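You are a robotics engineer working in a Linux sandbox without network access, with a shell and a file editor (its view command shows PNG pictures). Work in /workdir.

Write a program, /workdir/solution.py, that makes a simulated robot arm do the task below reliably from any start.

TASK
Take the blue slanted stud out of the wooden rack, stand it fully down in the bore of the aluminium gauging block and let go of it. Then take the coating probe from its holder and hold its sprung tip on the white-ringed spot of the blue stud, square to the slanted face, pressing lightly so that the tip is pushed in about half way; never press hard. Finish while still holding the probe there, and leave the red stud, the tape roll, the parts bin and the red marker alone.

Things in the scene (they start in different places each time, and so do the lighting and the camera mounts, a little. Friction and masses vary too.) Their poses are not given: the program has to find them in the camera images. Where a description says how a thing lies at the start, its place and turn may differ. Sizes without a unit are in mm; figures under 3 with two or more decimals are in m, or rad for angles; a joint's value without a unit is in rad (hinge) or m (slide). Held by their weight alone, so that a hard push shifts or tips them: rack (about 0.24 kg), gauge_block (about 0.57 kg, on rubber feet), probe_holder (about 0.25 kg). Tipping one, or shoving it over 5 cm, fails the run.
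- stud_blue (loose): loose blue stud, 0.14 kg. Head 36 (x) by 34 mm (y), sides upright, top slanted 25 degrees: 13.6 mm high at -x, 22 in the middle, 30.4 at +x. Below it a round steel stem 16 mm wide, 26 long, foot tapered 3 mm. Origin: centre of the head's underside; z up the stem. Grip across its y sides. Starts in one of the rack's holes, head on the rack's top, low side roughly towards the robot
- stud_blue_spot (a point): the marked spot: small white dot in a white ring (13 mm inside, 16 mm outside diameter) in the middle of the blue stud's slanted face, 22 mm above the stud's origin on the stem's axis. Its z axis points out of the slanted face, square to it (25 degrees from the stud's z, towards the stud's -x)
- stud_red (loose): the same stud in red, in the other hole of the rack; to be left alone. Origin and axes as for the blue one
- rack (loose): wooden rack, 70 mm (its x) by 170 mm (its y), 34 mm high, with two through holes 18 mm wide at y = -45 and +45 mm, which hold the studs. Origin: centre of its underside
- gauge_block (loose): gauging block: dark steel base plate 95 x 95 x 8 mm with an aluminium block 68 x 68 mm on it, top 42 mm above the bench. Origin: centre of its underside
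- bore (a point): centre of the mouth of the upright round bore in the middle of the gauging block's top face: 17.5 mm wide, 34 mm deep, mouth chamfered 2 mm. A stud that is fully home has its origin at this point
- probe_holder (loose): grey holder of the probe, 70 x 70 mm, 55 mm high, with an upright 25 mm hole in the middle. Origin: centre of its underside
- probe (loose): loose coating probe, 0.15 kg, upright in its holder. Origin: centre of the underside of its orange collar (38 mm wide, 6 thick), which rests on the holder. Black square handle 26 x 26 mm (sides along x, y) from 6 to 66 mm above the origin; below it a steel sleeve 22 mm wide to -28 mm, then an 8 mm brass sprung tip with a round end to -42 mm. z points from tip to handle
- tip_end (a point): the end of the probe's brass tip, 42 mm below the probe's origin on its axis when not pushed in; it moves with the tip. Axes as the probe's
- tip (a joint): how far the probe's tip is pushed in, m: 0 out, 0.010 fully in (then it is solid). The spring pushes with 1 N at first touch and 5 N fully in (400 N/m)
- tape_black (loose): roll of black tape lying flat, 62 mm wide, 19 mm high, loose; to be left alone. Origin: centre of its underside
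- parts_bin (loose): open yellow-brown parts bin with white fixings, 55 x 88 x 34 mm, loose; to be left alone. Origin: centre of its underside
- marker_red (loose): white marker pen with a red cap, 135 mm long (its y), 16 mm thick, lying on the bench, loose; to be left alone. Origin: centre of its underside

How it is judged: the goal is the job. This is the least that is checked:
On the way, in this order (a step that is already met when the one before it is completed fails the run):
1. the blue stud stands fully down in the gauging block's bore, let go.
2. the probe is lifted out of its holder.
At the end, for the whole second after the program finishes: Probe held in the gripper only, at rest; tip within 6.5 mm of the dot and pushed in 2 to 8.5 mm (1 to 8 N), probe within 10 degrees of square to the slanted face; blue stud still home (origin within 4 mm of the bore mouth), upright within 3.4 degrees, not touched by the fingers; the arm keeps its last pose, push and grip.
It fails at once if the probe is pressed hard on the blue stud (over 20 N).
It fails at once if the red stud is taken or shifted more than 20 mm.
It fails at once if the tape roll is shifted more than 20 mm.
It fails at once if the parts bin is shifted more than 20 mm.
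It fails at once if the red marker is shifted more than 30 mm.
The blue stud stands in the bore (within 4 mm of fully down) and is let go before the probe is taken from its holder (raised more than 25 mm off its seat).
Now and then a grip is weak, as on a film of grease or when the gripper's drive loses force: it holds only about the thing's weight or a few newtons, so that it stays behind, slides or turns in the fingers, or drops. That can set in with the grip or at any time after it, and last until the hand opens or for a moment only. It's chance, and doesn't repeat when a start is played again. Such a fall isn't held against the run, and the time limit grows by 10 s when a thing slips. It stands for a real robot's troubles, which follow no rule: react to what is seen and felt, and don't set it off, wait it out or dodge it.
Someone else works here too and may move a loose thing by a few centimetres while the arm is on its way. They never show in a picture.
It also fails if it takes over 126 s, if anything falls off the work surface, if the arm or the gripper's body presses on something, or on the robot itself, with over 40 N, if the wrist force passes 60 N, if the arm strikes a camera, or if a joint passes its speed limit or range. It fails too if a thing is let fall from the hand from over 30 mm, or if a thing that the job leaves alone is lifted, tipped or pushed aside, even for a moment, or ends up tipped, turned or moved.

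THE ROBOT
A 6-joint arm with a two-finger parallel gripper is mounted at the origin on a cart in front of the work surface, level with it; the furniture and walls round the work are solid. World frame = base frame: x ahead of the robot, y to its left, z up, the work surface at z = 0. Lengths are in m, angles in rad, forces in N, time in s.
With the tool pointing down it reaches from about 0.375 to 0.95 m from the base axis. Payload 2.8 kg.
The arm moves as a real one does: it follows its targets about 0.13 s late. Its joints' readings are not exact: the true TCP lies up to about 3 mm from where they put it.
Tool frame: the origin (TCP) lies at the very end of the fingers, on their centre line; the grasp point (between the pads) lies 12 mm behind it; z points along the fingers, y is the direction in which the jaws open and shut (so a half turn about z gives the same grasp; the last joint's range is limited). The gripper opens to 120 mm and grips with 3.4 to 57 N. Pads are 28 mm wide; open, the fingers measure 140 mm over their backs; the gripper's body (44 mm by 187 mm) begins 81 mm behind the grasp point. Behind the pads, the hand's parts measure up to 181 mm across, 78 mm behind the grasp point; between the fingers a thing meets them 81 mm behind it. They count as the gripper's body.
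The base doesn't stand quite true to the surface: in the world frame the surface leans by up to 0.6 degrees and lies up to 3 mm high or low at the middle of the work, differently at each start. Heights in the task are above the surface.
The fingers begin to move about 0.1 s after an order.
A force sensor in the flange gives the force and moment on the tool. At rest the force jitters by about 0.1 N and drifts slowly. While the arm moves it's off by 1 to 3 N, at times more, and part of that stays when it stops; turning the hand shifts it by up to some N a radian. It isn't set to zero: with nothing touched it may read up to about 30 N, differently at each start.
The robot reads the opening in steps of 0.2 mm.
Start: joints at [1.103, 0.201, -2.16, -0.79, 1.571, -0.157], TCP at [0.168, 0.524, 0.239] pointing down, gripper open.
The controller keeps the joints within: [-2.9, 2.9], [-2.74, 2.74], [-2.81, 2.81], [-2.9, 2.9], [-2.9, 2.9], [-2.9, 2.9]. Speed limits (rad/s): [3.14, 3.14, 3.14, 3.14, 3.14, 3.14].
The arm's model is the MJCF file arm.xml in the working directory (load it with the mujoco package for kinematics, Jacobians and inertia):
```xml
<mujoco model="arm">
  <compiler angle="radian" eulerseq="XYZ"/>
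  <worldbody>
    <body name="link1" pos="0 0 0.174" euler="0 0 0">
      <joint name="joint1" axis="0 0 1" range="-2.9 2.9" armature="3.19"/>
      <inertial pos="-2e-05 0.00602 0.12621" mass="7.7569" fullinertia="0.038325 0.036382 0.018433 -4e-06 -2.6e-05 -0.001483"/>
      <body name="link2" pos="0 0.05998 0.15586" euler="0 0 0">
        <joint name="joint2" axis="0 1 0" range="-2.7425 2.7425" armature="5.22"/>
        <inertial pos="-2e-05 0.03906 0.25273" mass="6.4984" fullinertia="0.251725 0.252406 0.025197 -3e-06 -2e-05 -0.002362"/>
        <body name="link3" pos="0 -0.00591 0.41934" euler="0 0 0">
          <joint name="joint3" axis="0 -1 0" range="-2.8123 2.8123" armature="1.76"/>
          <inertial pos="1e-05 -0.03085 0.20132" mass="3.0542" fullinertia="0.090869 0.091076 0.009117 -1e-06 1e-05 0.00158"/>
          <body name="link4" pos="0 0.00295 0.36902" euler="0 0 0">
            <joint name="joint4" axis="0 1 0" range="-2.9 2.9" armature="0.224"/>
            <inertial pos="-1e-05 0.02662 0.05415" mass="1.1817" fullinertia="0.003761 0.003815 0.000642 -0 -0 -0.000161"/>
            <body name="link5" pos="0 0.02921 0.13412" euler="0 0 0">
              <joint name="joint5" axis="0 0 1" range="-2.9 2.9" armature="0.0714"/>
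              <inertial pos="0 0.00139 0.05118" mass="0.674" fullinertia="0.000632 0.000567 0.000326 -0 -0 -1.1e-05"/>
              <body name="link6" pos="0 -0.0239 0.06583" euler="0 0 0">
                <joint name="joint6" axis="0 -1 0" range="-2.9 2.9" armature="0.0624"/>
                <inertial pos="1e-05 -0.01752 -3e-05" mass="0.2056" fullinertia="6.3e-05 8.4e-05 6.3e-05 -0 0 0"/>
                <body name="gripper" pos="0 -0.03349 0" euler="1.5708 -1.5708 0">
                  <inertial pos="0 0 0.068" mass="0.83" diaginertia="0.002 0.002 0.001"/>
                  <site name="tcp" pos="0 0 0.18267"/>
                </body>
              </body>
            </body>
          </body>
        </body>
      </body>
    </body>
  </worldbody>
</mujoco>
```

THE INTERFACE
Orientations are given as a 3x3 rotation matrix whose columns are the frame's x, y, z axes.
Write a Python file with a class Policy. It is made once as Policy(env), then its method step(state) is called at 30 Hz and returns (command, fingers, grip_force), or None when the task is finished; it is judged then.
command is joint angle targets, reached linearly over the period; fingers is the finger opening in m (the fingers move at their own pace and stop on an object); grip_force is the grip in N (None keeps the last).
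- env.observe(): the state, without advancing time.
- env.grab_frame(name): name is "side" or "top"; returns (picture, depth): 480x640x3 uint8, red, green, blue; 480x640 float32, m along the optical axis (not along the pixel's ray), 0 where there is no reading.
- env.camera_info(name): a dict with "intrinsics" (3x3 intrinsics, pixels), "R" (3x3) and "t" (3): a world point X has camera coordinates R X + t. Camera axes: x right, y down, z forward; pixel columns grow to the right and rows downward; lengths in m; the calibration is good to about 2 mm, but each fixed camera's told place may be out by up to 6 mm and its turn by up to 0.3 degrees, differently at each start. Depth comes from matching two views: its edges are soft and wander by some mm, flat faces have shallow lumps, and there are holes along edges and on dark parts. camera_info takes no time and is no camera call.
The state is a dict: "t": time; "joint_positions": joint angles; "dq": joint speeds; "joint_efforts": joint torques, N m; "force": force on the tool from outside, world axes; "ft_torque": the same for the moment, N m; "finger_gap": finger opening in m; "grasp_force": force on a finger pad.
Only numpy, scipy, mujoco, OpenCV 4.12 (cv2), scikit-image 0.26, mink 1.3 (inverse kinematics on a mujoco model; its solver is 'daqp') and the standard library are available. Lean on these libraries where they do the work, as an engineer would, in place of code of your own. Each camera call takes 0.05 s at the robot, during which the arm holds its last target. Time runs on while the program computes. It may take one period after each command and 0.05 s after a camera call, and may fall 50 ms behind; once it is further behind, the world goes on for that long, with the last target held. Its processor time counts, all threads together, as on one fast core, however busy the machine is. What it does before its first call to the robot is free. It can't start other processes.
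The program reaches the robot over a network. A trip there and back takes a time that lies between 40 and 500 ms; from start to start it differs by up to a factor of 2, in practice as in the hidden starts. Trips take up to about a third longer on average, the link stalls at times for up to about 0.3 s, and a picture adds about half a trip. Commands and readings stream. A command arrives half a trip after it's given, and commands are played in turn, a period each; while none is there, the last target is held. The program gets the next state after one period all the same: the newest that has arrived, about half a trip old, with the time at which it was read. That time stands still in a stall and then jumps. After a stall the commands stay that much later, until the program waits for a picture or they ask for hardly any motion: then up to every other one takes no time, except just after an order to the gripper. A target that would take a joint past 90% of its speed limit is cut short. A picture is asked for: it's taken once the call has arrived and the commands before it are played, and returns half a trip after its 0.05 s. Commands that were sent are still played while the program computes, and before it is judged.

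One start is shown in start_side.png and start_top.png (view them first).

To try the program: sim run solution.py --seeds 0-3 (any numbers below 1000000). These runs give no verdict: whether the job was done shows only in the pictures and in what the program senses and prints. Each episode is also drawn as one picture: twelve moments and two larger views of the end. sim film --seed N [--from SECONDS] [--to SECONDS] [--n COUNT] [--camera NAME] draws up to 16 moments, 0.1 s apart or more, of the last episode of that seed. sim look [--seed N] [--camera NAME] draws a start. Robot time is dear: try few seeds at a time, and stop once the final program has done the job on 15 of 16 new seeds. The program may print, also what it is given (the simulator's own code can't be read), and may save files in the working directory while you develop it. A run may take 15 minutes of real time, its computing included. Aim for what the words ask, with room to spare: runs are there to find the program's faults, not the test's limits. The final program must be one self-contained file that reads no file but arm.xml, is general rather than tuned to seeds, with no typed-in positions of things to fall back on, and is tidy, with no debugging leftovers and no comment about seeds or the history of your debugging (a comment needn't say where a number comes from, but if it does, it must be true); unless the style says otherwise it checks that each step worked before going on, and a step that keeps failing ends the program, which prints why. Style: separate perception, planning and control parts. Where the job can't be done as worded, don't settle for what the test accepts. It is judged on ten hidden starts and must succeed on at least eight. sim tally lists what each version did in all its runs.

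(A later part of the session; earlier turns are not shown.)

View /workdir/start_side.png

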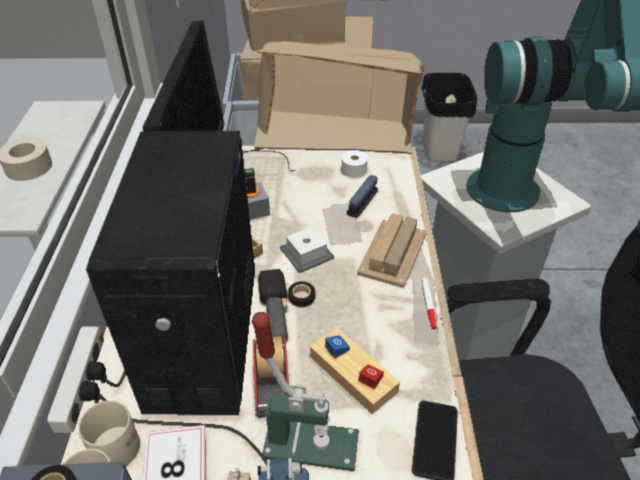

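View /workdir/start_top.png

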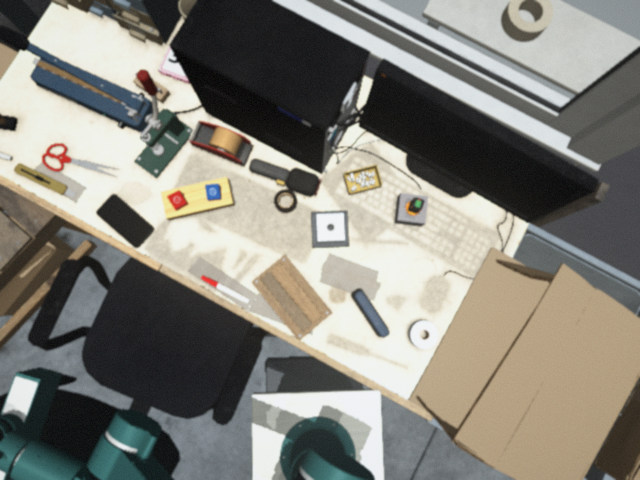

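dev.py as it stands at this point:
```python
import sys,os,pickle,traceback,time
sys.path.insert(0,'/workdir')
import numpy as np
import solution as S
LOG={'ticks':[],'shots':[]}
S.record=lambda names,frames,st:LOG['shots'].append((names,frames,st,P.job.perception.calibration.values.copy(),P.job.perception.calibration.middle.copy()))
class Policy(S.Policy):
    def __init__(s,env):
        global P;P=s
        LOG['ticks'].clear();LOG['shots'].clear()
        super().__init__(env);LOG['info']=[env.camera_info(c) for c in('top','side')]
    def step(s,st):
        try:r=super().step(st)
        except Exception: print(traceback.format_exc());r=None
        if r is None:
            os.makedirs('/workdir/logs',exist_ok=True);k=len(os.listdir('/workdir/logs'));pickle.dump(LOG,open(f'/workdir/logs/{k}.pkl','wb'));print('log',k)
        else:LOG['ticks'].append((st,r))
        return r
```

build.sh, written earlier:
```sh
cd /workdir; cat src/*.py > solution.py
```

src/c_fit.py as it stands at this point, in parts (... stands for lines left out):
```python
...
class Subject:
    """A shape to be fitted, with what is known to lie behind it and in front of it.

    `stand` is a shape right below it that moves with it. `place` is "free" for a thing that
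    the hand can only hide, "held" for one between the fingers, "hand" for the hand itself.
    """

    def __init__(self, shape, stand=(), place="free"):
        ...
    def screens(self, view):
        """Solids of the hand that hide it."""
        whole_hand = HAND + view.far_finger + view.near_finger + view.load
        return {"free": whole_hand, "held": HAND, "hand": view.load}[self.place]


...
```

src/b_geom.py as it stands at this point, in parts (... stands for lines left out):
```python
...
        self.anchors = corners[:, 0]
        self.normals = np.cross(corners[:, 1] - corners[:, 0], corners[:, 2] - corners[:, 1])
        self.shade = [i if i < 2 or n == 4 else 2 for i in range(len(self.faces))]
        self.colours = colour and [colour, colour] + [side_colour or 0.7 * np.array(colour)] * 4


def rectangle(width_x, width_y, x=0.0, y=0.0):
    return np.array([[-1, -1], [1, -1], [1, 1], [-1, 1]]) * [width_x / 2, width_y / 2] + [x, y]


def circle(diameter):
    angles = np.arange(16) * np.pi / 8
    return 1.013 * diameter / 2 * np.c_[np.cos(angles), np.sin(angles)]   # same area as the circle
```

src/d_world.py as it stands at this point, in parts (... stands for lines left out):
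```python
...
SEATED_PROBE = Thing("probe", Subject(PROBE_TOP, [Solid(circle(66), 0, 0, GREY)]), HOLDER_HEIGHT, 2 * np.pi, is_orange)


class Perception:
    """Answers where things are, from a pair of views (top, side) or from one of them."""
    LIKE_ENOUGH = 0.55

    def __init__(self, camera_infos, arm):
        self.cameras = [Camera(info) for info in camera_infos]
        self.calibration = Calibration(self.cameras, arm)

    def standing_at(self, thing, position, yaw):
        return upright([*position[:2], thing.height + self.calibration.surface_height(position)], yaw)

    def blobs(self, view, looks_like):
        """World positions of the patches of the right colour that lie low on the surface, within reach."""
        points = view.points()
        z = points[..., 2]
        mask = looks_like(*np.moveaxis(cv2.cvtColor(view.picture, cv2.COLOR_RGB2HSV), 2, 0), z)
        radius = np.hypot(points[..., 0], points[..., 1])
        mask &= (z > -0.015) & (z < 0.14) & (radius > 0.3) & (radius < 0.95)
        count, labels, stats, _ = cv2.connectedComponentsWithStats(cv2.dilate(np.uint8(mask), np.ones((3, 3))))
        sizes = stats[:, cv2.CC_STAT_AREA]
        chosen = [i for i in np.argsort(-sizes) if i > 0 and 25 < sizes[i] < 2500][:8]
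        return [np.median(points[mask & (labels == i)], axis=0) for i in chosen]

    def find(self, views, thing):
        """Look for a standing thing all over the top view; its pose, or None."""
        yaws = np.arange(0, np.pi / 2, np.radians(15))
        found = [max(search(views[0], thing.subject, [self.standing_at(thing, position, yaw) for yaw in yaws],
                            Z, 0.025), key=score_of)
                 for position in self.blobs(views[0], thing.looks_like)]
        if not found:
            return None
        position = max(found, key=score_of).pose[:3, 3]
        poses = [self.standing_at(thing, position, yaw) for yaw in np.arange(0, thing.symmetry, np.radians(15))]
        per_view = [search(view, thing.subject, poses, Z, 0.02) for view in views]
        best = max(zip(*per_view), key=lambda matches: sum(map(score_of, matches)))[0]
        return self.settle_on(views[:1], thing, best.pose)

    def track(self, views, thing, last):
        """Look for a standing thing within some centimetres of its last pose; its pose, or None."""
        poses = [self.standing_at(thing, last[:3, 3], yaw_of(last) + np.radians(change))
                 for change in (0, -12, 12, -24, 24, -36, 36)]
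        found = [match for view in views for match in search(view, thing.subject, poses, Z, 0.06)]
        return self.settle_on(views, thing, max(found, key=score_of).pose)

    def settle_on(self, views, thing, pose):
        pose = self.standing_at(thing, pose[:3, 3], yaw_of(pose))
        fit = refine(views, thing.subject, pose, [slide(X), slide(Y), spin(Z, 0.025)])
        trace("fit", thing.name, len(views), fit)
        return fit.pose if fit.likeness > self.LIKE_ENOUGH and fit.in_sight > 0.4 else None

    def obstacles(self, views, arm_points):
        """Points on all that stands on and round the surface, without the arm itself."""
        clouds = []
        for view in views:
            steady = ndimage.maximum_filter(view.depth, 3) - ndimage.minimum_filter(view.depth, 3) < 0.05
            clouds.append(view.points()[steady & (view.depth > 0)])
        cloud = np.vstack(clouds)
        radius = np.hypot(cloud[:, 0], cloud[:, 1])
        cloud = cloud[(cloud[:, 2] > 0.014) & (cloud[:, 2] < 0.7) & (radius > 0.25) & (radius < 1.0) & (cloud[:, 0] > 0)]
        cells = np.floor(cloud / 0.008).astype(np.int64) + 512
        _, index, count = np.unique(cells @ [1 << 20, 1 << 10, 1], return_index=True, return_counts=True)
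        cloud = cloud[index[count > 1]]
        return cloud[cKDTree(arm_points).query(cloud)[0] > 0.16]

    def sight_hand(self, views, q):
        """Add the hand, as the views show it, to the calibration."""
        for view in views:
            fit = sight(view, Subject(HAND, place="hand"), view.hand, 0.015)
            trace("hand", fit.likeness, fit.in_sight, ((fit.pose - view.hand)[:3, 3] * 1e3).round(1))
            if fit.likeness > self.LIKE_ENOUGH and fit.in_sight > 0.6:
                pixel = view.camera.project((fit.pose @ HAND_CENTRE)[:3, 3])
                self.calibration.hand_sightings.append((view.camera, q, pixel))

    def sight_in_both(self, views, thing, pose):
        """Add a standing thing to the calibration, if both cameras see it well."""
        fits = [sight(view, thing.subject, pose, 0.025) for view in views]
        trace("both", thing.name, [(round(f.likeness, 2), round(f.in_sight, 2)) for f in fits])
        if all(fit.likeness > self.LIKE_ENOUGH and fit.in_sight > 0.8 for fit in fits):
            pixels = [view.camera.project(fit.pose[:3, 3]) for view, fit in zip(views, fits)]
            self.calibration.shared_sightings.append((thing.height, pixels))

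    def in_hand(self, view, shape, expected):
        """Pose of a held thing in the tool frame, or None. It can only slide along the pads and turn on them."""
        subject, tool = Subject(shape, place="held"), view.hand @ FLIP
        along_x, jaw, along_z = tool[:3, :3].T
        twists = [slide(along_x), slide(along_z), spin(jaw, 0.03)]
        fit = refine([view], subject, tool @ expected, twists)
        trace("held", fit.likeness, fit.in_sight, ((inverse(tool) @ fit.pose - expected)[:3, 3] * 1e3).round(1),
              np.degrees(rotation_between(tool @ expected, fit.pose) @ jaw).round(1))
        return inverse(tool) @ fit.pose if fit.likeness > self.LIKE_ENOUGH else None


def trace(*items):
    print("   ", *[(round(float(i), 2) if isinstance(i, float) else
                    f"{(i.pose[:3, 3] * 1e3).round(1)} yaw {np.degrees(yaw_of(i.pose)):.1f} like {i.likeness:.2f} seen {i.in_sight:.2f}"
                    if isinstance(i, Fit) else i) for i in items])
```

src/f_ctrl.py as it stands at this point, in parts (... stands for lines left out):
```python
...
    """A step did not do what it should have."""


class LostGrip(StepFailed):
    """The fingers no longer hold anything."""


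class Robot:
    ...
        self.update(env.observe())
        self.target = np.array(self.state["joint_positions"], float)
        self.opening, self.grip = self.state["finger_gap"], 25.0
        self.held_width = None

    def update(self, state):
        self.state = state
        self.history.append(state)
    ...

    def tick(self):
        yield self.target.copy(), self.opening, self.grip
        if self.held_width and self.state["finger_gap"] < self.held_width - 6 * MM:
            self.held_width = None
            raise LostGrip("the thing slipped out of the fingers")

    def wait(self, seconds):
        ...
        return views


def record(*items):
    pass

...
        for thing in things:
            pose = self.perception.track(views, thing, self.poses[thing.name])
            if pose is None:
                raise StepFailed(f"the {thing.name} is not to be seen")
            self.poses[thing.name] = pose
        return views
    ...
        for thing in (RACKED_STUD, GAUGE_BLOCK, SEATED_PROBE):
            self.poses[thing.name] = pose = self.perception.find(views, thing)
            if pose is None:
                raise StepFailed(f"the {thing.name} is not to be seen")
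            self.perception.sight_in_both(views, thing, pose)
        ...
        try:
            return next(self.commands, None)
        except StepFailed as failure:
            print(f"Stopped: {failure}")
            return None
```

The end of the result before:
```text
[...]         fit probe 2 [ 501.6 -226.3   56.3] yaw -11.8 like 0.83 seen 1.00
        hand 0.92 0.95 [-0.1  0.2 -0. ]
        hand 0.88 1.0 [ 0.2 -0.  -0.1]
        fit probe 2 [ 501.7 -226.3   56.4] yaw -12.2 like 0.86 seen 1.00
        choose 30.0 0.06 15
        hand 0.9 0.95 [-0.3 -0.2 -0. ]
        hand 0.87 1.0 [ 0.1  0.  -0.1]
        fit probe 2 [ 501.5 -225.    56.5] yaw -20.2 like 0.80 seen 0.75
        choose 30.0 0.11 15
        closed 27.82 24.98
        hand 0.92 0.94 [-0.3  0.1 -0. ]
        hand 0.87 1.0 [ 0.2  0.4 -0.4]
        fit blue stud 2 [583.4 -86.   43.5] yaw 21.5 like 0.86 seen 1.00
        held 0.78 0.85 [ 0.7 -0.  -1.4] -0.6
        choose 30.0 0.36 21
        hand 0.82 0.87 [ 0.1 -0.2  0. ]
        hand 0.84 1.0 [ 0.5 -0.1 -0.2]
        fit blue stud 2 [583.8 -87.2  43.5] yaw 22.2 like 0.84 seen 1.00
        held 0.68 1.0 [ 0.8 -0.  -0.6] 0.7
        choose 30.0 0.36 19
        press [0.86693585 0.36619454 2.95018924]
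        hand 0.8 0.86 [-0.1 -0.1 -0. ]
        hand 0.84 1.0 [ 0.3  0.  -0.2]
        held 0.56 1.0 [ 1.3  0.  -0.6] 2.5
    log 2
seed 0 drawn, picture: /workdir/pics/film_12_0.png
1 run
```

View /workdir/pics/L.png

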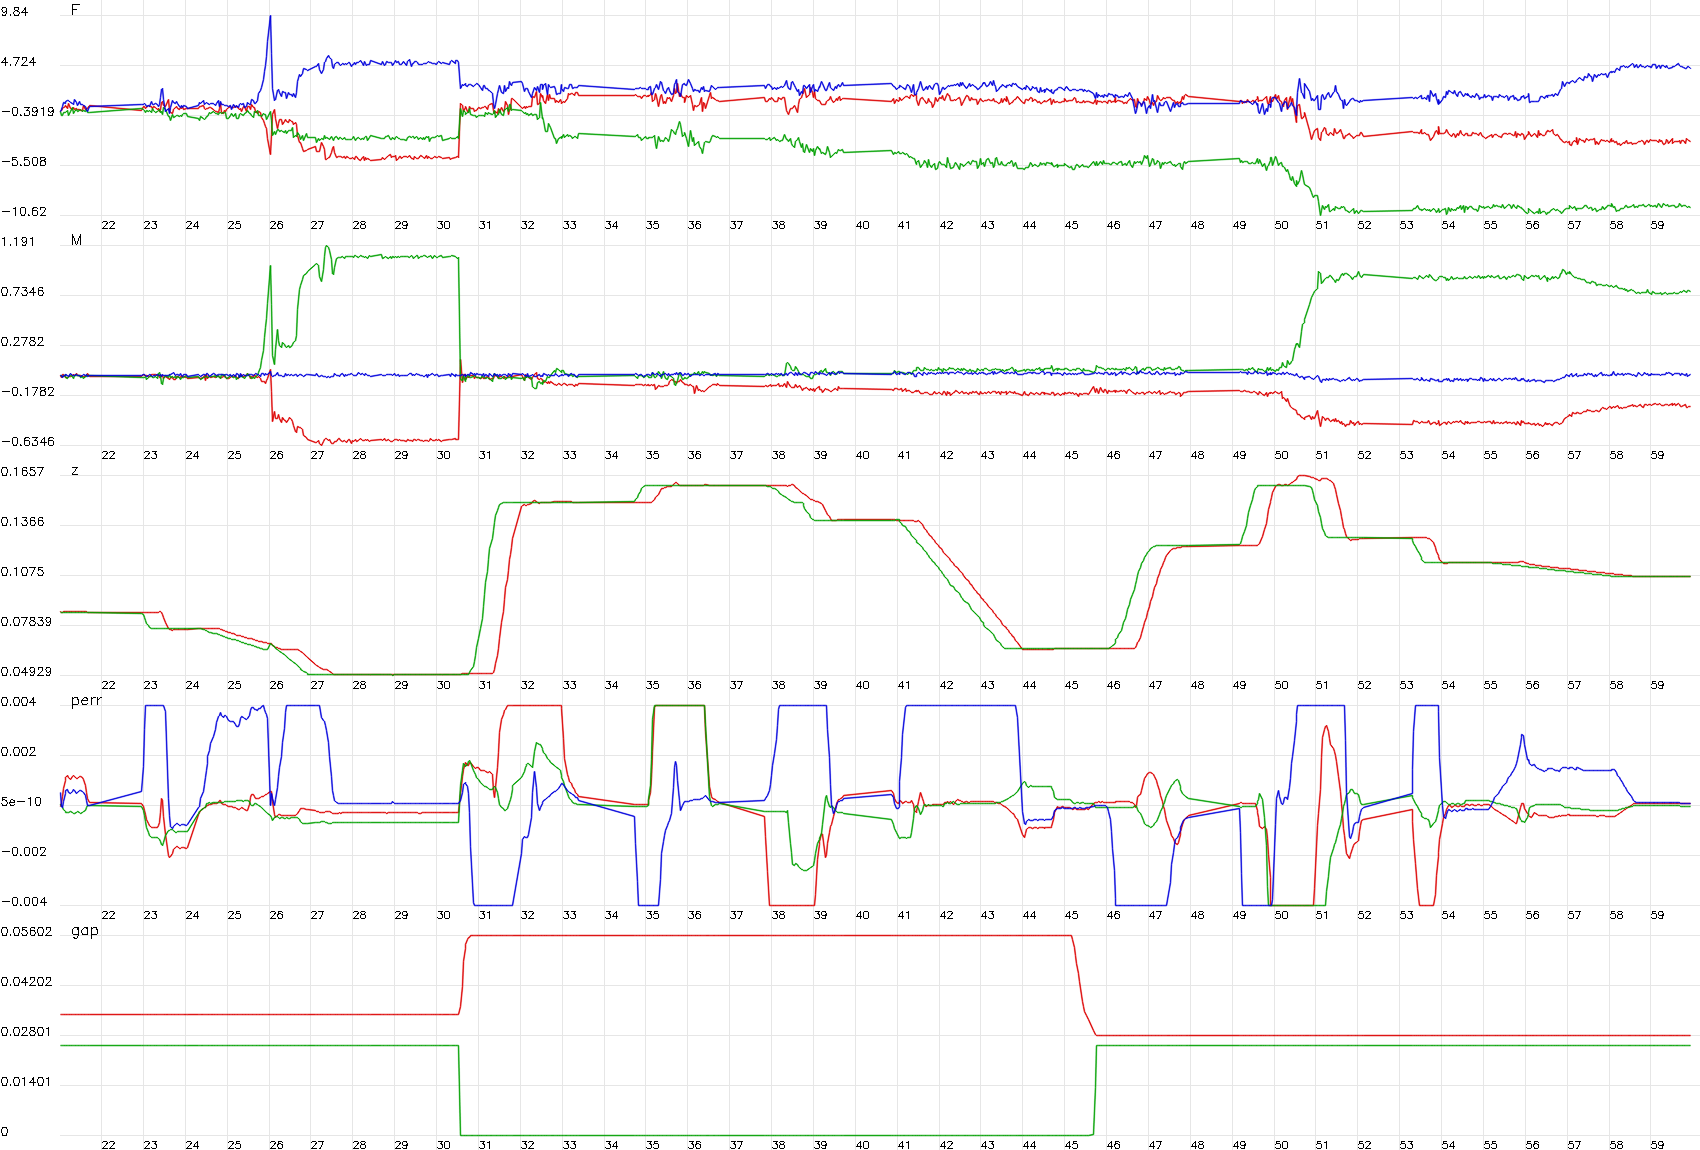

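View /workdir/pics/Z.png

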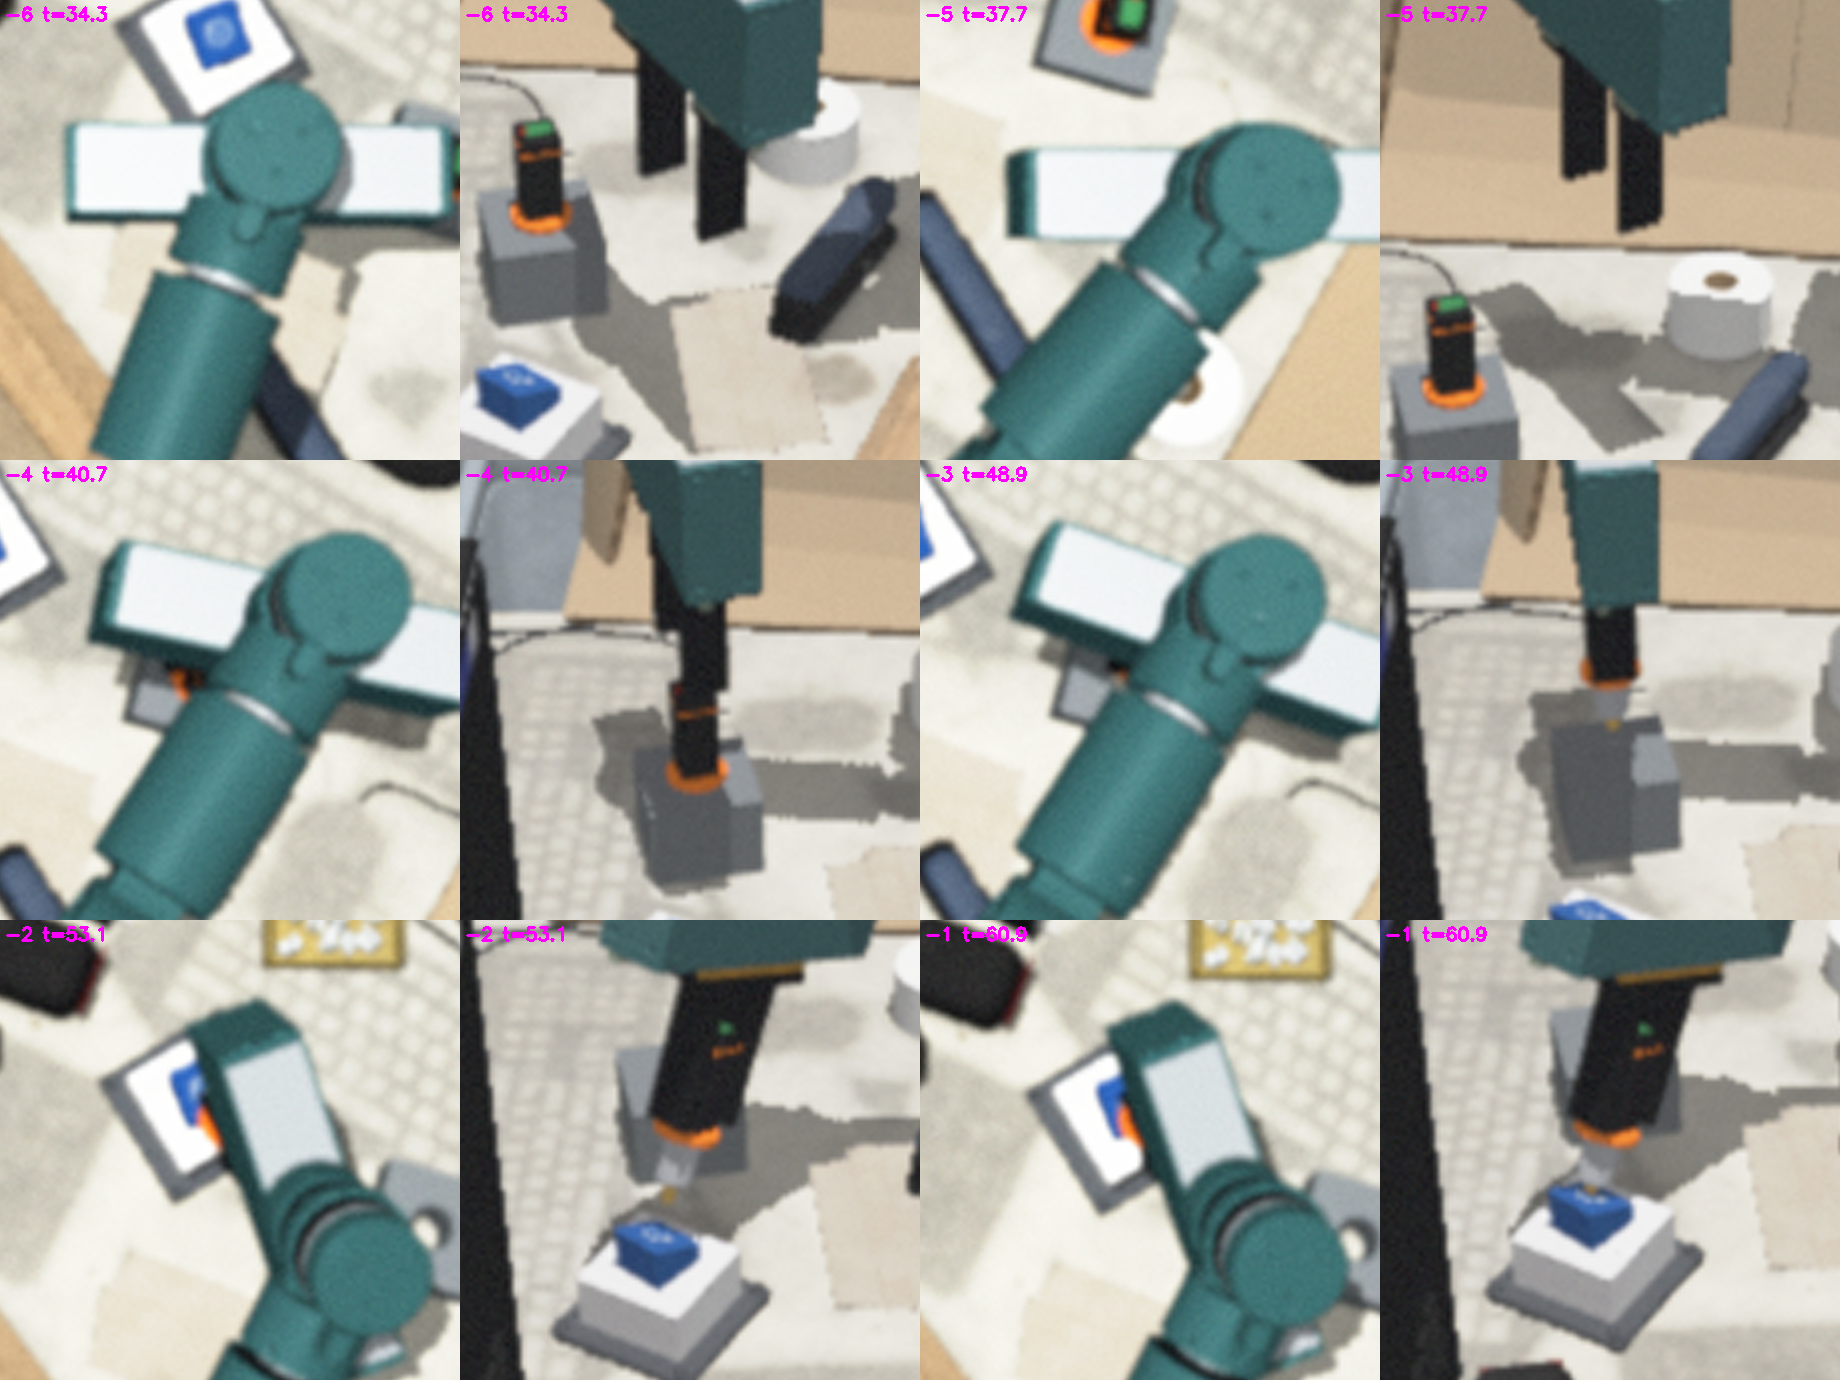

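```bash
cd /workdir; python - <<'E'
s=open('src/c_fit.py').read()
s=s.replace('''    `stand` is a shape right below it that moves with it. `place` is "free" for a thing that
    the hand can only hide, "held" for one between the fingers, "hand" for the hand itself.''','''    `stand` is a shape right below it that moves with it. `place` is "free" for a thing that the
    hand can only hide, "held" for one drawn between the fingers, "between" for one that only the
    near finger hides, and "hand" for the hand itself.''')
s=s.replace('''return {"free": whole_hand, "held": HAND, "hand": view.load}''','''return {"free": whole_hand, "held": HAND, "between": HAND + view.near_finger, "hand": view.load}''')
open('src/c_fit.py','w').write(s)
s=open('src/b_geom.py').read()
s=s.replace("import os\n","import copy\nimport os\n")
s=s.replace('''+ [side_colour or 0.7 * np.array(colour)] * 4
''','''+ [side_colour or 0.7 * np.array(colour)] * 4

    def screen_at(self, pose):
        """A copy moved to the pose, fit only for masking."""
        moved = copy.copy(self)
        moved.vertices = apply(pose, self.vertices)
        return moved
''')
open('src/b_geom.py','w').write(s)
s=open('src/a_head.py').read().replace("import os\n","import copy\nimport os\n");open('src/a_head.py','w').write(s)

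s=open('src/d_world.py').read()
a=s.index('class Perception');b=s.index('def trace')
s=s[:a]+'''class Perception:
    """Answers where things are. `views` is the pair (top, side), taken with the arm at rest."""
    LIKE_ENOUGH = 0.6

    def __init__(self, camera_infos, arm):
        self.arm = arm
        self.cameras = [Camera(info) for info in camera_infos]
        self.calibration = Calibration(self.cameras, arm)
        self.last_seen = {}         # thing's name -> (pose, the clear views that showed it)

    def standing_at(self, thing, position, yaw):
        return upright([*position[:2], thing.height + self.calibration.surface_height(position)], yaw)

    def fit_standing(self, views, thing, pose):
        pose = self.standing_at(thing, pose[:3, 3], yaw_of(pose))
        fit = refine(views, thing.subject, pose, [slide(X), slide(Y), spin(Z, 0.025)])
        trace("fit", thing.name, len(views), fit)
        return fit

    def accept(self, views, thing, fit):
        good = fit.likeness > self.LIKE_ENOUGH and fit.in_sight > 0.6
        if good:
            self.last_seen[thing.name] = fit.pose, views
        return good

    def blobs(self, view, looks_like):
        """World positions of the patches of the right colour that lie low on the surface, within reach."""
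        points = view.points()
        z = points[..., 2]
        mask = looks_like(*np.moveaxis(cv2.cvtColor(view.picture, cv2.COLOR_RGB2HSV), 2, 0), z)
        radius = np.hypot(points[..., 0], points[..., 1])
        mask &= (z > -0.015) & (z < 0.14) & (radius > 0.3) & (radius < 0.95)
        _, labels, stats, _ = cv2.connectedComponentsWithStats(cv2.dilate(np.uint8(mask), np.ones((3, 3))))
        sizes = stats[:, cv2.CC_STAT_AREA]
        chosen = [i for i in np.argsort(-sizes) if i > 0 and 25 < sizes[i] < 2500][:8]
        return [np.median(points[mask & (labels == i)], axis=0) for i in chosen]

    def find(self, views, thing):
        """Look for a standing thing all over the top view; True if it is found."""
        yaws = np.arange(0, np.pi / 2, np.radians(15))
        found = [match for position in self.blobs(views[0], thing.looks_like)
                 for match in search(views[0], thing.subject,
                                     [self.standing_at(thing, position, yaw) for yaw in yaws], Z, 0.025)]
        if not found:
            return False
        position = max(found, key=score_of).pose[:3, 3]
        poses = [self.standing_at(thing, position, yaw) for yaw in np.arange(0, thing.symmetry, np.radians(15))]
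        per_view = [search(view, thing.subject, poses, Z, 0.02) for view in views]
        best = max(zip(*per_view), key=lambda matches: sum(map(score_of, matches)))[0]
        return self.accept(views, thing, self.fit_standing(views[:1], thing, best.pose))

    def track(self, views, thing, near=None):
        """Look for a standing thing within some centimetres of where it was; True if it is found."""
        near = self.last_seen[thing.name][0] if near is None else near
        poses = [self.standing_at(thing, near[:3, 3], yaw_of(near) + np.radians(change))
                 for change in (0, -12, 12, -24, 24, -36, 36)]
        found = [match for view in views for match in search(view, thing.subject, poses, Z, 0.06)]
        return self.accept(views, thing, self.fit_standing(views, thing, max(found, key=score_of).pose))

    def pose_of(self, thing):
        """Where the last clear views put the thing, with the calibration as it is now."""
        pose, views = self.last_seen[thing.name]
        return self.fit_standing(views, thing, pose).pose

    def still_at(self, views, thing, pose):
        """From views with the hand close by: True or False, or None if too little of it shows."""
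        fit = self.fit_standing(views, thing, pose)
        if fit.in_sight < 0.25:
            return None
        return fit.likeness > 0.45 and distance(fit.pose, pose) < 3 * MM

    def in_hand(self, view, shape, held):
        """Pose of a held thing in the tool frame, or None if the view does not show it.

        It can only slide along the pads and turn on them; `held` is kept unless it plainly has.
        """
        tool = view.hand @ FLIP
        along_x, jaw, along_z = tool[:3, :3].T
        subject, twists = Subject(shape, place="held"), [slide(along_x), slide(along_z), spin(jaw, 0.03)]
        expected = tool @ held
        fit = refine([view], subject, expected, twists)
        trace("held", fit.likeness, fit.in_sight, ((inverse(tool) @ fit.pose - held)[:3, 3] * 1e3).round(1),
              np.degrees(rotation_between(expected, fit.pose) @ jaw).round(1))
        if fit.likeness > self.LIKE_ENOUGH and not has_shifted(expected, fit.pose):
            return held
        poses = [nudged(expected, np.r_[0, 0, 0, jaw * angle]) for angle in np.radians(np.arange(-60, 61, 10))]
        matches = sorted(search(view, Subject(shape, place="between"), poses, jaw, 0.045), key=score_of)
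        fits = [refine([view], subject, match.pose, twists) for match in matches[-3:]]
        fit = max([fit] + fits, key=lambda fit: fit.likeness)
        trace("held again", fit.likeness, fit.in_sight, ((inverse(tool) @ fit.pose - held)[:3, 3] * 1e3).round(1),
              np.degrees(rotation_between(expected, fit.pose) @ jaw).round(1))
        if fit.likeness < 0.5 or fit.in_sight < 0.5:
            return None
        return inverse(tool) @ fit.pose if has_shifted(expected, fit.pose) else held

    def obstacles(self, views, arm_points):
        """Points on all that stands on and round the surface, without the arm itself."""
        clouds = []
        for view in views:
            steady = ndimage.maximum_filter(view.depth, 3) - ndimage.minimum_filter(view.depth, 3) < 0.05
            clouds.append(view.points()[steady & (view.depth > 0)])
        cloud = np.vstack(clouds)
        radius = np.hypot(cloud[:, 0], cloud[:, 1])
        cloud = cloud[(cloud[:, 2] > 0.014) & (cloud[:, 2] < 0.7) & (cloud[:, 0] > 0) & (radius > 0.25) & (radius < 1)]
        cells = np.floor(cloud / 0.008).astype(np.int64) + 512
        _, index, count = np.unique(cells @ [1 << 20, 1 << 10, 1], return_index=True, return_counts=True)
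        cloud = cloud[index[count > 1]]
        return cloud[cKDTree(arm_points).query(cloud)[0] > 0.16]

    def calibrate_on_hand(self, views, q):
        """Add the hand, as the views show it, to the calibration."""
        for view in views:
            fit = sight(view, Subject(HAND, place="hand"), view.hand, 0.015)
            trace("hand", fit.likeness, fit.in_sight, ((fit.pose - view.hand)[:3, 3] * 1e3).round(1))
            if fit.likeness > self.LIKE_ENOUGH and fit.in_sight > 0.6:
                pixel = view.camera.project((fit.pose @ HAND_CENTRE)[:3, 3])
                self.calibration.hand_sightings.append((view.camera, q, pixel))
        self.calibration.solve()
        for view in views:
            view.hand = self.arm.tool_pose(q) @ FLIP

    def calibrate_on_things(self, views, things):
        """Add the standing things that both cameras see well to the calibration."""
        poses = [self.last_seen[thing.name][0] for thing in things]
        self.calibration.middle = np.mean(poses, axis=0)[:2, 3]
        for thing, pose in zip(things, poses):
            fits = [sight(view, thing.subject, pose, 0.025) for view in views]
            if all(fit.likeness > self.LIKE_ENOUGH and fit.in_sight > 0.8 for fit in fits):
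                pixels = [view.camera.project(fit.pose[:3, 3]) for view, fit in zip(views, fits)]
                self.calibration.shared_sightings.append((thing.height, pixels))
        self.calibration.solve()


def has_shifted(a, b):
    """Whether two poses of a held thing differ by more than one view can be wrong."""
    return distance(a, b) > 2.5 * MM or np.linalg.norm(rotation_between(a, b)) > np.radians(6)


'''+s[b:]
open('src/d_world.py','w').write(s)

s=open('src/f_ctrl.py').read()
s=s[:s.index('class Job')]
s=s.replace('''        self.held_width = None

    def update''','''        self.load = None

    def update''')
s=s.replace('''        if self.held_width and self.state["finger_gap"] < self.held_width - 6 * MM:
            self.held_width = None
            raise LostGrip("the thing slipped out of the fingers")''','''        if self.load and self.state["finger_gap"] < self.load.width - 6 * MM:
            self.load = None
            raise StepFailed("what was held has slipped out of the fingers")''')
s=s.replace('''class LostGrip(StepFailed):
    """The fingers no longer hold anything."""
''','''Load = namedtuple("Load", "shape width held")       # `held` is its pose in the tool frame
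''')
a=s.index('    def creep');b=s.index('def record')
s=s[:a]+'''    def creep(self, goal, speed, limit, zero=None, yielding=False):
        """Move at a steady speed until the force against the motion passes the limit.

        Returns True on such a touch; the target is then drawn back to where it was felt.
        If `yielding`, the path gives way to forces from the side.
        """
        start, zero = self.pose(), self.force(6) if zero is None else zero
        length = max(distance(start, goal), 1e-9)
        ahead = (goal[:3, 3] - start[:3, 3]) / length
        steps = int(RATE * length / speed) + 1
        given = np.zeros(3)
        for count in range(1, steps + RATE):
            yield from self.command(shift(*given) @ blend(start, goal, min(1.0, count / steps)))
            force = self.force(2) - zero
            if -force @ ahead > limit:
                felt = np.clip((self.measured_pose()[:3, 3] - start[:3, 3]) @ ahead / length, 0, 1)
                trace("touch", felt * length * 1e3, "of", length * 1e3, force.round(1), (given * 1e3).round(1))
                yield from self.command(shift(*given) @ blend(start, goal, felt))
                return True
            if yielding:
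                sideways = force - (force @ ahead) * ahead
                size = np.linalg.norm(sideways) + 1e-9
                given += sideways / size * np.clip(0.35 * (size - 1.2), 0, 1.2) * MM / RATE
            if count > steps and abs((goal[:3, 3] - self.measured_pose()[:3, 3]) @ ahead) < 0.7 * MM:
                break
        return False

    def open_to(self, opening):
        self.opening, self.load = opening, None
        for _ in range(2 * RATE):
            yield from self.tick()
            if abs(self.state["finger_gap"] - opening) < 2 * MM:
                return

    def close_on(self, width):
        """Close gently on a thing of that width and make sure that it is there."""
        zero, jaw = self.force(6), self.pose()[:3, 1]
        while self.opening > width - 4 * MM:
            self.opening -= (0.05 if self.opening > width + 8 * MM else 0.025) / RATE
            yield from self.tick()
            if self.state["finger_gap"] > width + 8 * MM and abs((self.force(2) - zero) @ jaw) > 2.5:
                raise StepFailed("one finger met something early")
        self.opening = 0.0
        for count in range(2 * RATE):
            yield from self.tick()
            gaps = [state["finger_gap"] for state in list(self.history)[-8:]]
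            if np.ptp(gaps) < 0.3 * MM and (self.state["grasp_force"] > 0.7 * self.grip or count > RATE):
                break
        gap, squeeze = self.state["finger_gap"], self.state["grasp_force"]
        trace("closed", gap * 1e3, squeeze, (self.force() - zero).round(1))
        if not -2 * MM < gap - width < 3.5 * MM:
            raise StepFailed(f"the fingers closed to {gap / MM:.0f} mm, not {width / MM:.0f} mm")
        if squeeze < 0.5 * self.grip:
            raise StepFailed(f"the fingers squeeze with only {squeeze:.0f} N")

    def look(self, names=("top", "side")):
        """Views from the named cameras, taken at rest."""
        yield from self.settle()
        frames = [self.env.grab_frame(name) for name in names]
        self.update(self.env.observe())
        tool, gap = self.measured_pose(), self.state["finger_gap"]
        load = [solid.screen_at(FLIP @ self.load.held) for solid in self.load.shape] if self.load else []
        record(names, frames, self.state)
        trace("look", self.state["t"])
        return [View(self.cameras[name], *frame, tool, gap, load) for name, frame in zip(names, frames)]


def record(*items):
    pass


'''
open('src/f_ctrl.py','w').write(s)
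E
cat > src/g_job.py <<'E'
class Job:
    """The task, step by step. Each step checks its result and raises StepFailed if it is wrong."""
    TRIES = 4
    OPENING = 0.06
    STUD_CARRY, PROBE_CARRY = 0.125, 0.17   # tool heights that clear the things even with a load that has slid
    PUSH, PUSH_FORCE, SPRING = 5 * MM, 3.0, 400.0

    def __init__(self, env):
        self.arm = Arm()
        self.perception = Perception([env.camera_info(name) for name in ("top", "side")], self.arm)
        self.planner = Planner(self.arm)
        self.robot = Robot(env, self.arm, dict(zip(("top", "side"), self.perception.cameras)))

    def run(self):
        yield from self.keep_trying(self.survey)
        yield from self.keep_trying(self.calibrate)
        yield from self.keep_trying(self.seat_stud)
        yield from self.keep_trying(self.probe_stud)
        print("Done: the probe is on the spot.")

    def keep_trying(self, step):
        for attempt in range(1, self.TRIES + 1):
            try:
                return (yield from step())
            except StepFailed as failure:
                if attempt == self.TRIES:
                    raise StepFailed(f"{step.__name__} failed {attempt} times; the last time, {failure}")
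                print(f"{self.robot.state['t']:.0f} s: {failure}; trying again")

    # ---- moving and looking

    def go(self, goal, height, speed=0.2):
        yield from self.robot.follow(self.planner.route(self.robot.target, goal, height), speed)

    def observe(self):
        views = yield from self.robot.look()
        self.perception.calibrate_on_hand(views, self.robot.state["joint_positions"])
        return views

    def look_from_afar(self, thing, height):
        """Stand off from the thing's last place and take views that the hand does not block."""
        yield from self.go(self.planner.stand_off(self.perception.last_seen[thing.name][0], height), height)
        return (yield from self.observe())

    def relocate(self, views, thing):
        if not (self.perception.track(views, thing) or self.perception.find(views, thing)):
            raise StepFailed(f"the {thing.name} is not to be seen")

    def hover_over(self, thing, plan, above, height):
        """Bring the tool above plan(thing's pose), following the thing if someone has moved it.

        Returns the thing's pose, the last views and whether those views confirmed it.
        """
        pose, looked_again = self.perception.pose_of(thing), False
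        for _ in range(self.TRIES):
            yield from self.go(shift(z=above) @ plan(pose), height)
            views = yield from self.observe()
            pose = self.perception.pose_of(thing)
            confirmed = self.perception.still_at(views, thing, pose)
            if confirmed is not False or looked_again:
                return pose, views, bool(confirmed)
            print(f"{self.robot.state['t']:.0f} s: the {thing.name} seems to have moved; looking again")
            self.relocate((yield from self.look_from_afar(thing, height)), thing)
            before, pose = pose, self.perception.pose_of(thing)
            looked_again = distance(before, pose) < 3 * MM
        raise StepFailed(f"the {thing.name} does not stay in one place")

    def check_load(self, view):
        """Bring the load's pose in the hand up to date; True if it has slipped, None if it does not show."""
        load = self.robot.load
        held = self.perception.in_hand(view, load.shape, load.held)
        if held is None or held is load.held:
            return None if held is None else False
        print(f"{self.robot.state['t']:.0f} s: the load has slipped in the fingers")
        self.robot.load = load._replace(held=held)
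        return True

    def survey(self):
        views = yield from self.robot.look()
        things = RACKED_STUD, GAUGE_BLOCK, SEATED_PROBE
        for thing in things:
            if not self.perception.find(views, thing):
                raise StepFailed(f"the {thing.name} is not to be seen")
        self.perception.calibrate_on_things(views, things)
        self.planner.set_obstacles(self.perception.obstacles(views, self.planner.arm_points(self.robot.target)))
        self.planner.forget(self.perception.pose_of(SEATED_PROBE), 0.05)

    def calibrate(self):
        """Show the hand to both cameras, well above the height at which it will work."""
        self.robot.opening = self.OPENING
        yield from self.go(self.planner.stand_off(self.perception.pose_of(RACKED_STUD), 0.23, yaw=0.4), 0.23, 0.3)
        yield from self.observe()
        if {camera for camera, _, _ in self.perception.calibration.hand_sightings} != set(self.perception.cameras):
            raise StepFailed("a camera does not see the hand")

    # ---- taking a thing out of its hole

    def pick(self, thing, shape, width, plan, top, height):
        """Grasp a standing thing whose top is `top` above its origin, and start it out of its hole."""
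        robot = self.robot
        pose, _, confirmed = yield from self.hover_over(thing, plan, top + 0.012, height)
        grasp = plan(pose)
        level = top - (grasp[2, 3] - pose[2, 3])        # height over the grasp at which fingers could land on it
        yield from robot.move(shift(z=level + 0.006) @ grasp, 0.04)
        try:
            zero = robot.force(8)
            if (yield from robot.creep(shift(z=level - 0.004) @ grasp, 0.025 if confirmed else 0.005, 6, zero)) \
                    or (yield from robot.creep(shift(z=0.006) @ grasp, 0.04, 6, zero)) \
                    or (yield from robot.creep(grasp, 0.012, 6, zero)):
                raise StepFailed(f"the fingers met something on their way down to the {thing.name}")
            yield from robot.settle()
            yield from robot.close_on(width)
            robot.load = Load(shape, width, centred(inverse(robot.measured_pose()) @ pose))
            yield from robot.move(shift(z=0.016) @ grasp, 0.025)
            slipped = self.check_load((yield from robot.look(["side"]))[0])
            if slipped or robot.state["grasp_force"] < 0.5 * robot.grip:
                raise StepFailed(f"the grip on the {thing.name} is weak")
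        except StepFailed:
            yield from robot.open_to(self.OPENING)
            yield from robot.move(shift(z=level + 0.015) @ grasp, 0.06)
            raise
        yield from robot.move(shift(z=height - grasp[2, 3]) @ grasp, 0.06)

    # ---- the stud

    def seat_stud(self):
        robot, perception = self.robot, self.perception
        if not robot.load:
            robot.opening = self.OPENING
            views = yield from self.look_from_afar(RACKED_STUD, self.STUD_CARRY)
            self.relocate(views, RACKED_STUD)
            perception.track(views, GAUGE_BLOCK)
            yield from self.pick(RACKED_STUD, STUD, STUD_WIDTH, lambda stud: self.planner.stud_grasp(stud, robot.target),
                                 0.031, self.STUD_CARRY)
        stud = yield from self.insert_stud()
        yield from self.go(self.planner.stand_off(stud, self.PROBE_CARRY), self.PROBE_CARRY)
        views = yield from self.observe()
        if not perception.track(views, SEATED_STUD, stud):
            raise StepFailed("the blue stud is not in the bore")

    def insert_stud(self):
        """Lower the held stud into the bore and let go; returns where it was left."""
        robot, eye = self.robot, self.perception.cameras[1].centre

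        def plan(bore):
            return self.planner.stud_placement(bore, robot.load.held, eye, robot.target)

        bore, views, _ = yield from self.hover_over(GAUGE_BLOCK, plan, STEM_LENGTH + 0.024, self.STUD_CARRY)
        if self.check_load(views[1]) is None:
            raise StepFailed("the stud is not to be seen in the hand")
        home = plan(bore)
        yield from robot.move(shift(z=STEM_LENGTH + 0.003) @ home, 0.03)
        yield from robot.settle()
        zero = robot.force(6)
        blocked = yield from robot.creep(shift(z=STEM_LENGTH - 0.007) @ home, 0.005, 10, zero, yielding=True)
        blocked = blocked or (yield from robot.creep(shift(z=-0.017) @ robot.pose(), 0.012, 10, zero, yielding=True))
        if not blocked:
            yield from robot.creep(shift(z=-0.004) @ robot.pose(), 0.002, 4, zero, yielding=True)
        stud = robot.pose() @ robot.load.held
        trace("left", ((stud - bore)[:3, 3] * 1e3).round(1))
        if stud[2, 3] - bore[2, 3] > 0.012:
            yield from robot.move(shift(z=0.02) @ robot.pose(), 0.04)
            self.relocate((yield from self.look_from_afar(GAUGE_BLOCK, self.STUD_CARRY)), GAUGE_BLOCK)
            raise StepFailed("the stud did not go into the bore")
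        yield from robot.open_to(self.OPENING)
        yield from robot.move(shift(z=0.04) @ robot.pose(), 0.06)
        return stud

    # ---- the probe

    def probe_stud(self):
        robot = self.robot
        if not robot.load:
            robot.opening = self.OPENING
            views = yield from self.look_from_afar(SEATED_PROBE, self.PROBE_CARRY)
            self.relocate(views, SEATED_PROBE)
            yield from self.pick(SEATED_PROBE, PROBE, HANDLE_WIDTH,
                                 lambda probe: self.planner.probe_grasp(probe, robot.target), HANDLE_TOP, self.PROBE_CARRY)
        yield from self.aim_probe()
        try:
            yield from self.press_probe()
        except StepFailed:
            yield from robot.move(shift(*self.perception.pose_of(SEATED_STUD)[:3, :3] @ SPOT[:3, 2] * 0.025) @ robot.pose(), 0.04)
            raise

    def touch_pose(self, gap):
        """Tool pose with the probe square on the spot and the unpushed tip that far from it."""
        spot = self.perception.pose_of(SEATED_STUD) @ SPOT
        return shift(*gap * spot[:3, 2]) @ self.planner.probe_placement(spot, self.robot.load.held, self.robot.target)

    def aim_probe(self):
        """Close in on the spot in stages, looking at the stud and at the probe in the hand each time."""
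        for gap, height in ((0.065, self.PROBE_CARRY), (0.018, 0.0)):
            yield from self.go(self.touch_pose(gap), height, 0.12)
            views = yield from self.observe()
            if not self.perception.still_at(views, SEATED_STUD, self.perception.pose_of(SEATED_STUD)):
                print(f"{self.robot.state['t']:.0f} s: the blue stud seems to have moved")
                self.relocate(views, SEATED_STUD)
            if self.check_load(views[1]) is None:
                raise StepFailed("the probe is not to be seen in the hand")

    def press_probe(self):
        """Push the tip in half way; the spring's force tells how far it is in."""
        robot = self.robot
        stud = self.perception.pose_of(SEATED_STUD)
        normal = (stud @ SPOT)[:3, 2]
        yield from robot.move(self.touch_pose(0.004), 0.04)
        yield from robot.settle()
        yield from robot.wait(0.6)
        zero, advance = robot.force(12), 0.004 + self.PUSH
        for _ in range(5):
            yield from robot.creep(shift(*-advance * normal) @ robot.pose(), 0.003, 5.5, zero)
            yield from robot.wait(0.7)
            push = (robot.force(12) - zero) @ normal
            trace("push", push, ((robot.force(12) - zero) @ (stud @ SPOT)[:3, :3]).round(2))
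            if abs(push - self.PUSH_FORCE) < 0.7:
                break
            advance = np.clip(0.6 * (self.PUSH_FORCE - push) / self.SPRING, -0.003, 0.003)
        else:
            raise StepFailed(f"the tip presses with {push:.1f} N")
        views = yield from robot.look(["side"])
        if self.check_load(views[0]):
            raise StepFailed("the probe moved in the fingers while pressing")
        if self.perception.still_at(views, SEATED_STUD, stud) is False:
            raise StepFailed("the blue stud moved under the probe")
        yield from robot.wait(0.3)
        push = (robot.force(9) - zero) @ normal
        trace("final push", push)
        if abs(push - self.PUSH_FORCE) > 1.1:
            raise StepFailed(f"the push changed to {push:.1f} N")


def centred(held):
    """A pose in the tool frame as the closing pads leave it: midway between them and square to them."""
    across = np.argmax(np.abs(held[1, :3]))
    axis = held[:3, across] * np.sign(held[1, across])
    squared = nudged(held, np.r_[0, 0, 0, np.cross(axis, Y)])
    squared[1, 3] = 0.0
    return squared


class Policy:
    def __init__(self, env):
        self.job = Job(env)
        self.commands = self.job.run()

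    def step(self, state):
        self.job.robot.update(state)
        try:
            return next(self.commands, None)
        except StepFailed as failure:
            print(f"Stopped: {failure}")
            return None
E
sh build.sh
cat > r.sh <<'E'
cd /workdir; mkdir -p out; sim run dev.py --seeds $1 > out/$1.txt 2>&1; grep -v -e ' fit ' -e ' route' -e ' hand [0-9]' -e ' choose' -e ' look ' -e printed -e drawn out/$1.txt | sed 's/(forces smoothed.*limit)//'
E
time sh r.sh 1-4
```

```text
seed 1: stopped at 103.97 s: the program stopped with an error, or used up its computing time (103.97 s, 4.28 s of it while the program computed)
  peaks : {'wrist_N': 12.87, 'joint_speed': 0.52}
    Traceback (most recent call last):
      File "/workdir/dev.py", line 16, in step
        os.makedirs('/workdir/logs',exist_ok=True);k=len(os.listdir('/workdir/logs'));pickle.dump(LOG,open(f'/workdir/logs/{k}.pkl','wb'));print('log',k)
                                                                                      ~~~~~~~~~~~^^^^^^^^^^^^^^^^^^^^^^^^^^^^^^^^^^^^^^^^^
    OSError: [Errno 27] File too large
        closed 33.84 24.99 [ 0.2  0.7 -0.2]
        held 0.88 0.73 [-0.6 -0.  -2.9] -3.3
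        held again 0.88 0.73 [-0.6 -0.  -3.3] -2.7
    17 s: the load has slipped in the fingers
    18 s: the grip on the blue stud is weak; trying again
        closed 33.84 24.96 [ 0.6  0.5 -0.3]
        held 0.84 0.89 [-1.4  0.   3.4] -1.9
        held again 0.84 0.89 [-1.4  0.   3.4] -1.9
    31 s: the load has slipped in the fingers
    32 s: the grip on the blue stud is weak; trying again
        closed 33.84 24.95 [ 0.1  0.1 -0.4]
        held 0.88 0.96 [-0.3 -0.  -0.7] -1.7
        held 0.75 1.0 [-2.5 -0.   0.1] 1.6
        touch 2.59 of 4.0 [-1.6  0.6  4.5] [0. 0. 0.]
        left [ 0.   0.  -0.6]
        closed 25.94 25.0 [ 0.1 -0.1  0.1]
        held 0.61 0.85 [ 1.9  0.  -1.6] 1.8
        held again 0.61 0.85 [ 1.9  0.  -1.6] 1.8
    74 s: the load has slipped in the fingers
    76 s: the grip on the probe is weak; trying again
        closed 25.94 25.0 [-0.2 -0.3 -0.1]
        held 0.65 0.83 [ 1.2  0.  -1.8] 0.3
        held 0.81 1.0 [-0.2 -0.   0.3] -0.2
        held 0.82 1.0 [-0.1  0.  -0.3] -0.1
        push 3.71 [-0.31  0.39  3.71]
        push 2.57 [ 0.37 -0.55  2.57]
        held 0.69 1.0 [-0.  0. -0.] 0.1
        final push 2.75
    Done: the probe is on the spot.
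seed 2: stopped at 111.82 s: the program stopped with an error, or used up its computing time (111.82 s, 4.42 s of it while the program computed)
  peaks : {'wrist_N': 29.64, 'joint_speed': 0.37}; upsets: ['gauge_block was moved 19 mm at 21.5 s']
    Traceback (most recent call last):
      File "/workdir/dev.py", line 16, in step
        os.makedirs('/workdir/logs',exist_ok=True);k=len(os.listdir('/workdir/logs'));pickle.dump(LOG,open(f'/workdir/logs/{k}.pkl','wb'));print('log',k)
                                                                                      ~~~~~~~~~~~^^^^^^^^^^^^^^^^^^^^^^^^^^^^^^^^^^^^^^^^^
    OSError: [Errno 27] File too large
        closed 33.84 24.92 [ 0.6  1.1 -0.1]
        held 0.91 0.47 [-0.4 -0.  -3. ] 0.3
        held again 0.91 0.47 [-0.4 -0.  -3. ] 0.3
        held 0.79 1.0 [-0.1  0.   0.9] 0.8
        touch 4.96 of 10.0 [-5.6  2.9 11.1] [-0.1  0.  -0. ]
        left [-0.1  0.  24. ]
    32 s: the stud did not go into the bore; trying again
        held 0.73 1.0 [-0.3  0.   0.7] -0.0
        left [ 2.1 -0.3 -2. ]
        closed 25.94 24.87 [0.  0.2 0.8]
        held 0.69 0.98 [1.3 0.  3.3] 1.2
        held again 0.69 0.98 [ 1.6 -0.   3.2] -1.5
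    62 s: the load has slipped in the fingers
    64 s: the grip on the probe is weak; trying again
        closed 25.94 24.98 [-0.1 -0.2  0.6]
        held 0.66 0.89 [1.4 0.  1.5] 10.3
        held again 0.66 0.89 [1.4 0.  1.5] 10.3
    78 s: the load has slipped in the fingers
    80 s: the grip on the probe is weak; trying again
        closed 25.94 24.96 [0.5 0.1 0.3]
        held 0.65 0.95 [ 1.5 -0.   1.2] 8.7
        held again 0.65 0.95 [ 1.5 -0.   1.2] 8.7
    94 s: the load has slipped in the fingers
    96 s: the grip on the probe is weak; trying again
        closed 25.94 24.96 [-0.1  0.3  0.4]
        held 0.66 0.99 [0.8 0.  1.3] 7.4
        held again 0.66 0.99 [0.8 0.  1.3] 7.4
    110 s: the load has slipped in the fingers
    Stopped: probe_stud failed 4 times; the last time, the grip on the probe is weak
seed 3: ran (77.14 s, 3.22 s of it while the program computed)
  peaks : {'wrist_N': 27.19, 'joint_speed': 0.41}; upsets: ['gauge_block was moved 25 mm at 21.1 s']
        closed 33.84 24.99 [ 0.2  1.3 -0.3]
        held 0.79 0.98 [ 0.4  0.  -1.6] 2.7
        held 0.79 1.0 [-0.9  0.  -2. ] 2.2
        touch 5.29 of 10.0 [-7.1  2.8 11.2] [-0.1  0.  -0. ]
        left [-0.1  0.  23.7]
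    32 s: the stud did not go into the bore; trying again
        held 0.8 1.0 [-1.5  0.  -2.2] -1.0
        held again 0.8 1.0 [-1.5  0.  -2.2] -1.0
    35 s: the load has slipped in the fingers
        touch 1.78 of 4.0 [-2.7  1.2  5. ] [-0.2 -0.   0. ]
        left [-1.9 -0.6  0.2]
        closed 25.94 24.99 [-0.2  0.6 -0.3]
        held 0.72 0.94 [-1.2  0.  -0.5] -1.2
        held 0.8 1.0 [0.4 0.  0.2] -0.0
        held 0.84 1.0 [ 0.3  0.  -0.3] 0.6
        push 3.42 [-0.16 -0.08  3.42]
        held 0.65 1.0 [0.1 0.  0.1] -0.1
        final push 3.47
    Done: the probe is on the spot.
    log 4
seed 4: ran (66.04 s, 3.57 s of it while the program computed)
  peaks : {'wrist_N': 2.37, 'joint_speed': 0.28}
        closed 33.84 24.99 [ 0.1  0.2 -0.2]
        held 0.6 0.74 [3.3 0.  3.6] 11.4
        held again 0.6 0.74 [3.3 0.  3.6] 11.4
    18 s: the load has slipped in the fingers
    20 s: the grip on the blue stud is weak; trying again
        closed 33.84 25.0 [-0.2  0.7  0.3]
        held 0.66 0.75 [2.1 0.  4.8] 8.8
        held again 0.66 0.75 [2.1 0.  4.8] 8.8
    33 s: the load has slipped in the fingers
    35 s: the grip on the blue stud is weak; trying again
        closed 33.84 24.99 [0.3 1.  0.7]
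        held 0.68 0.94 [2.4 0.  4.3] 9.0
        held again 0.68 0.94 [2.4 0.  4.3] 9.0
    48 s: the load has slipped in the fingers
    50 s: the grip on the blue stud is weak; trying again
        closed 33.84 25.0 [-0.4 -0.6 -0.1]
        held 0.72 0.97 [ 1.8 -0.   6.7] 7.3
        held again 0.72 0.97 [ 1.8 -0.   6.7] 7.3
    63 s: the load has slipped in the fingers
    Stopped: seat_stud failed 4 times; the last time, the grip on the blue stud is weak
    log 3
4 run

real	2m38.928s
user	0m0.038s
sys	0m0.015s
```

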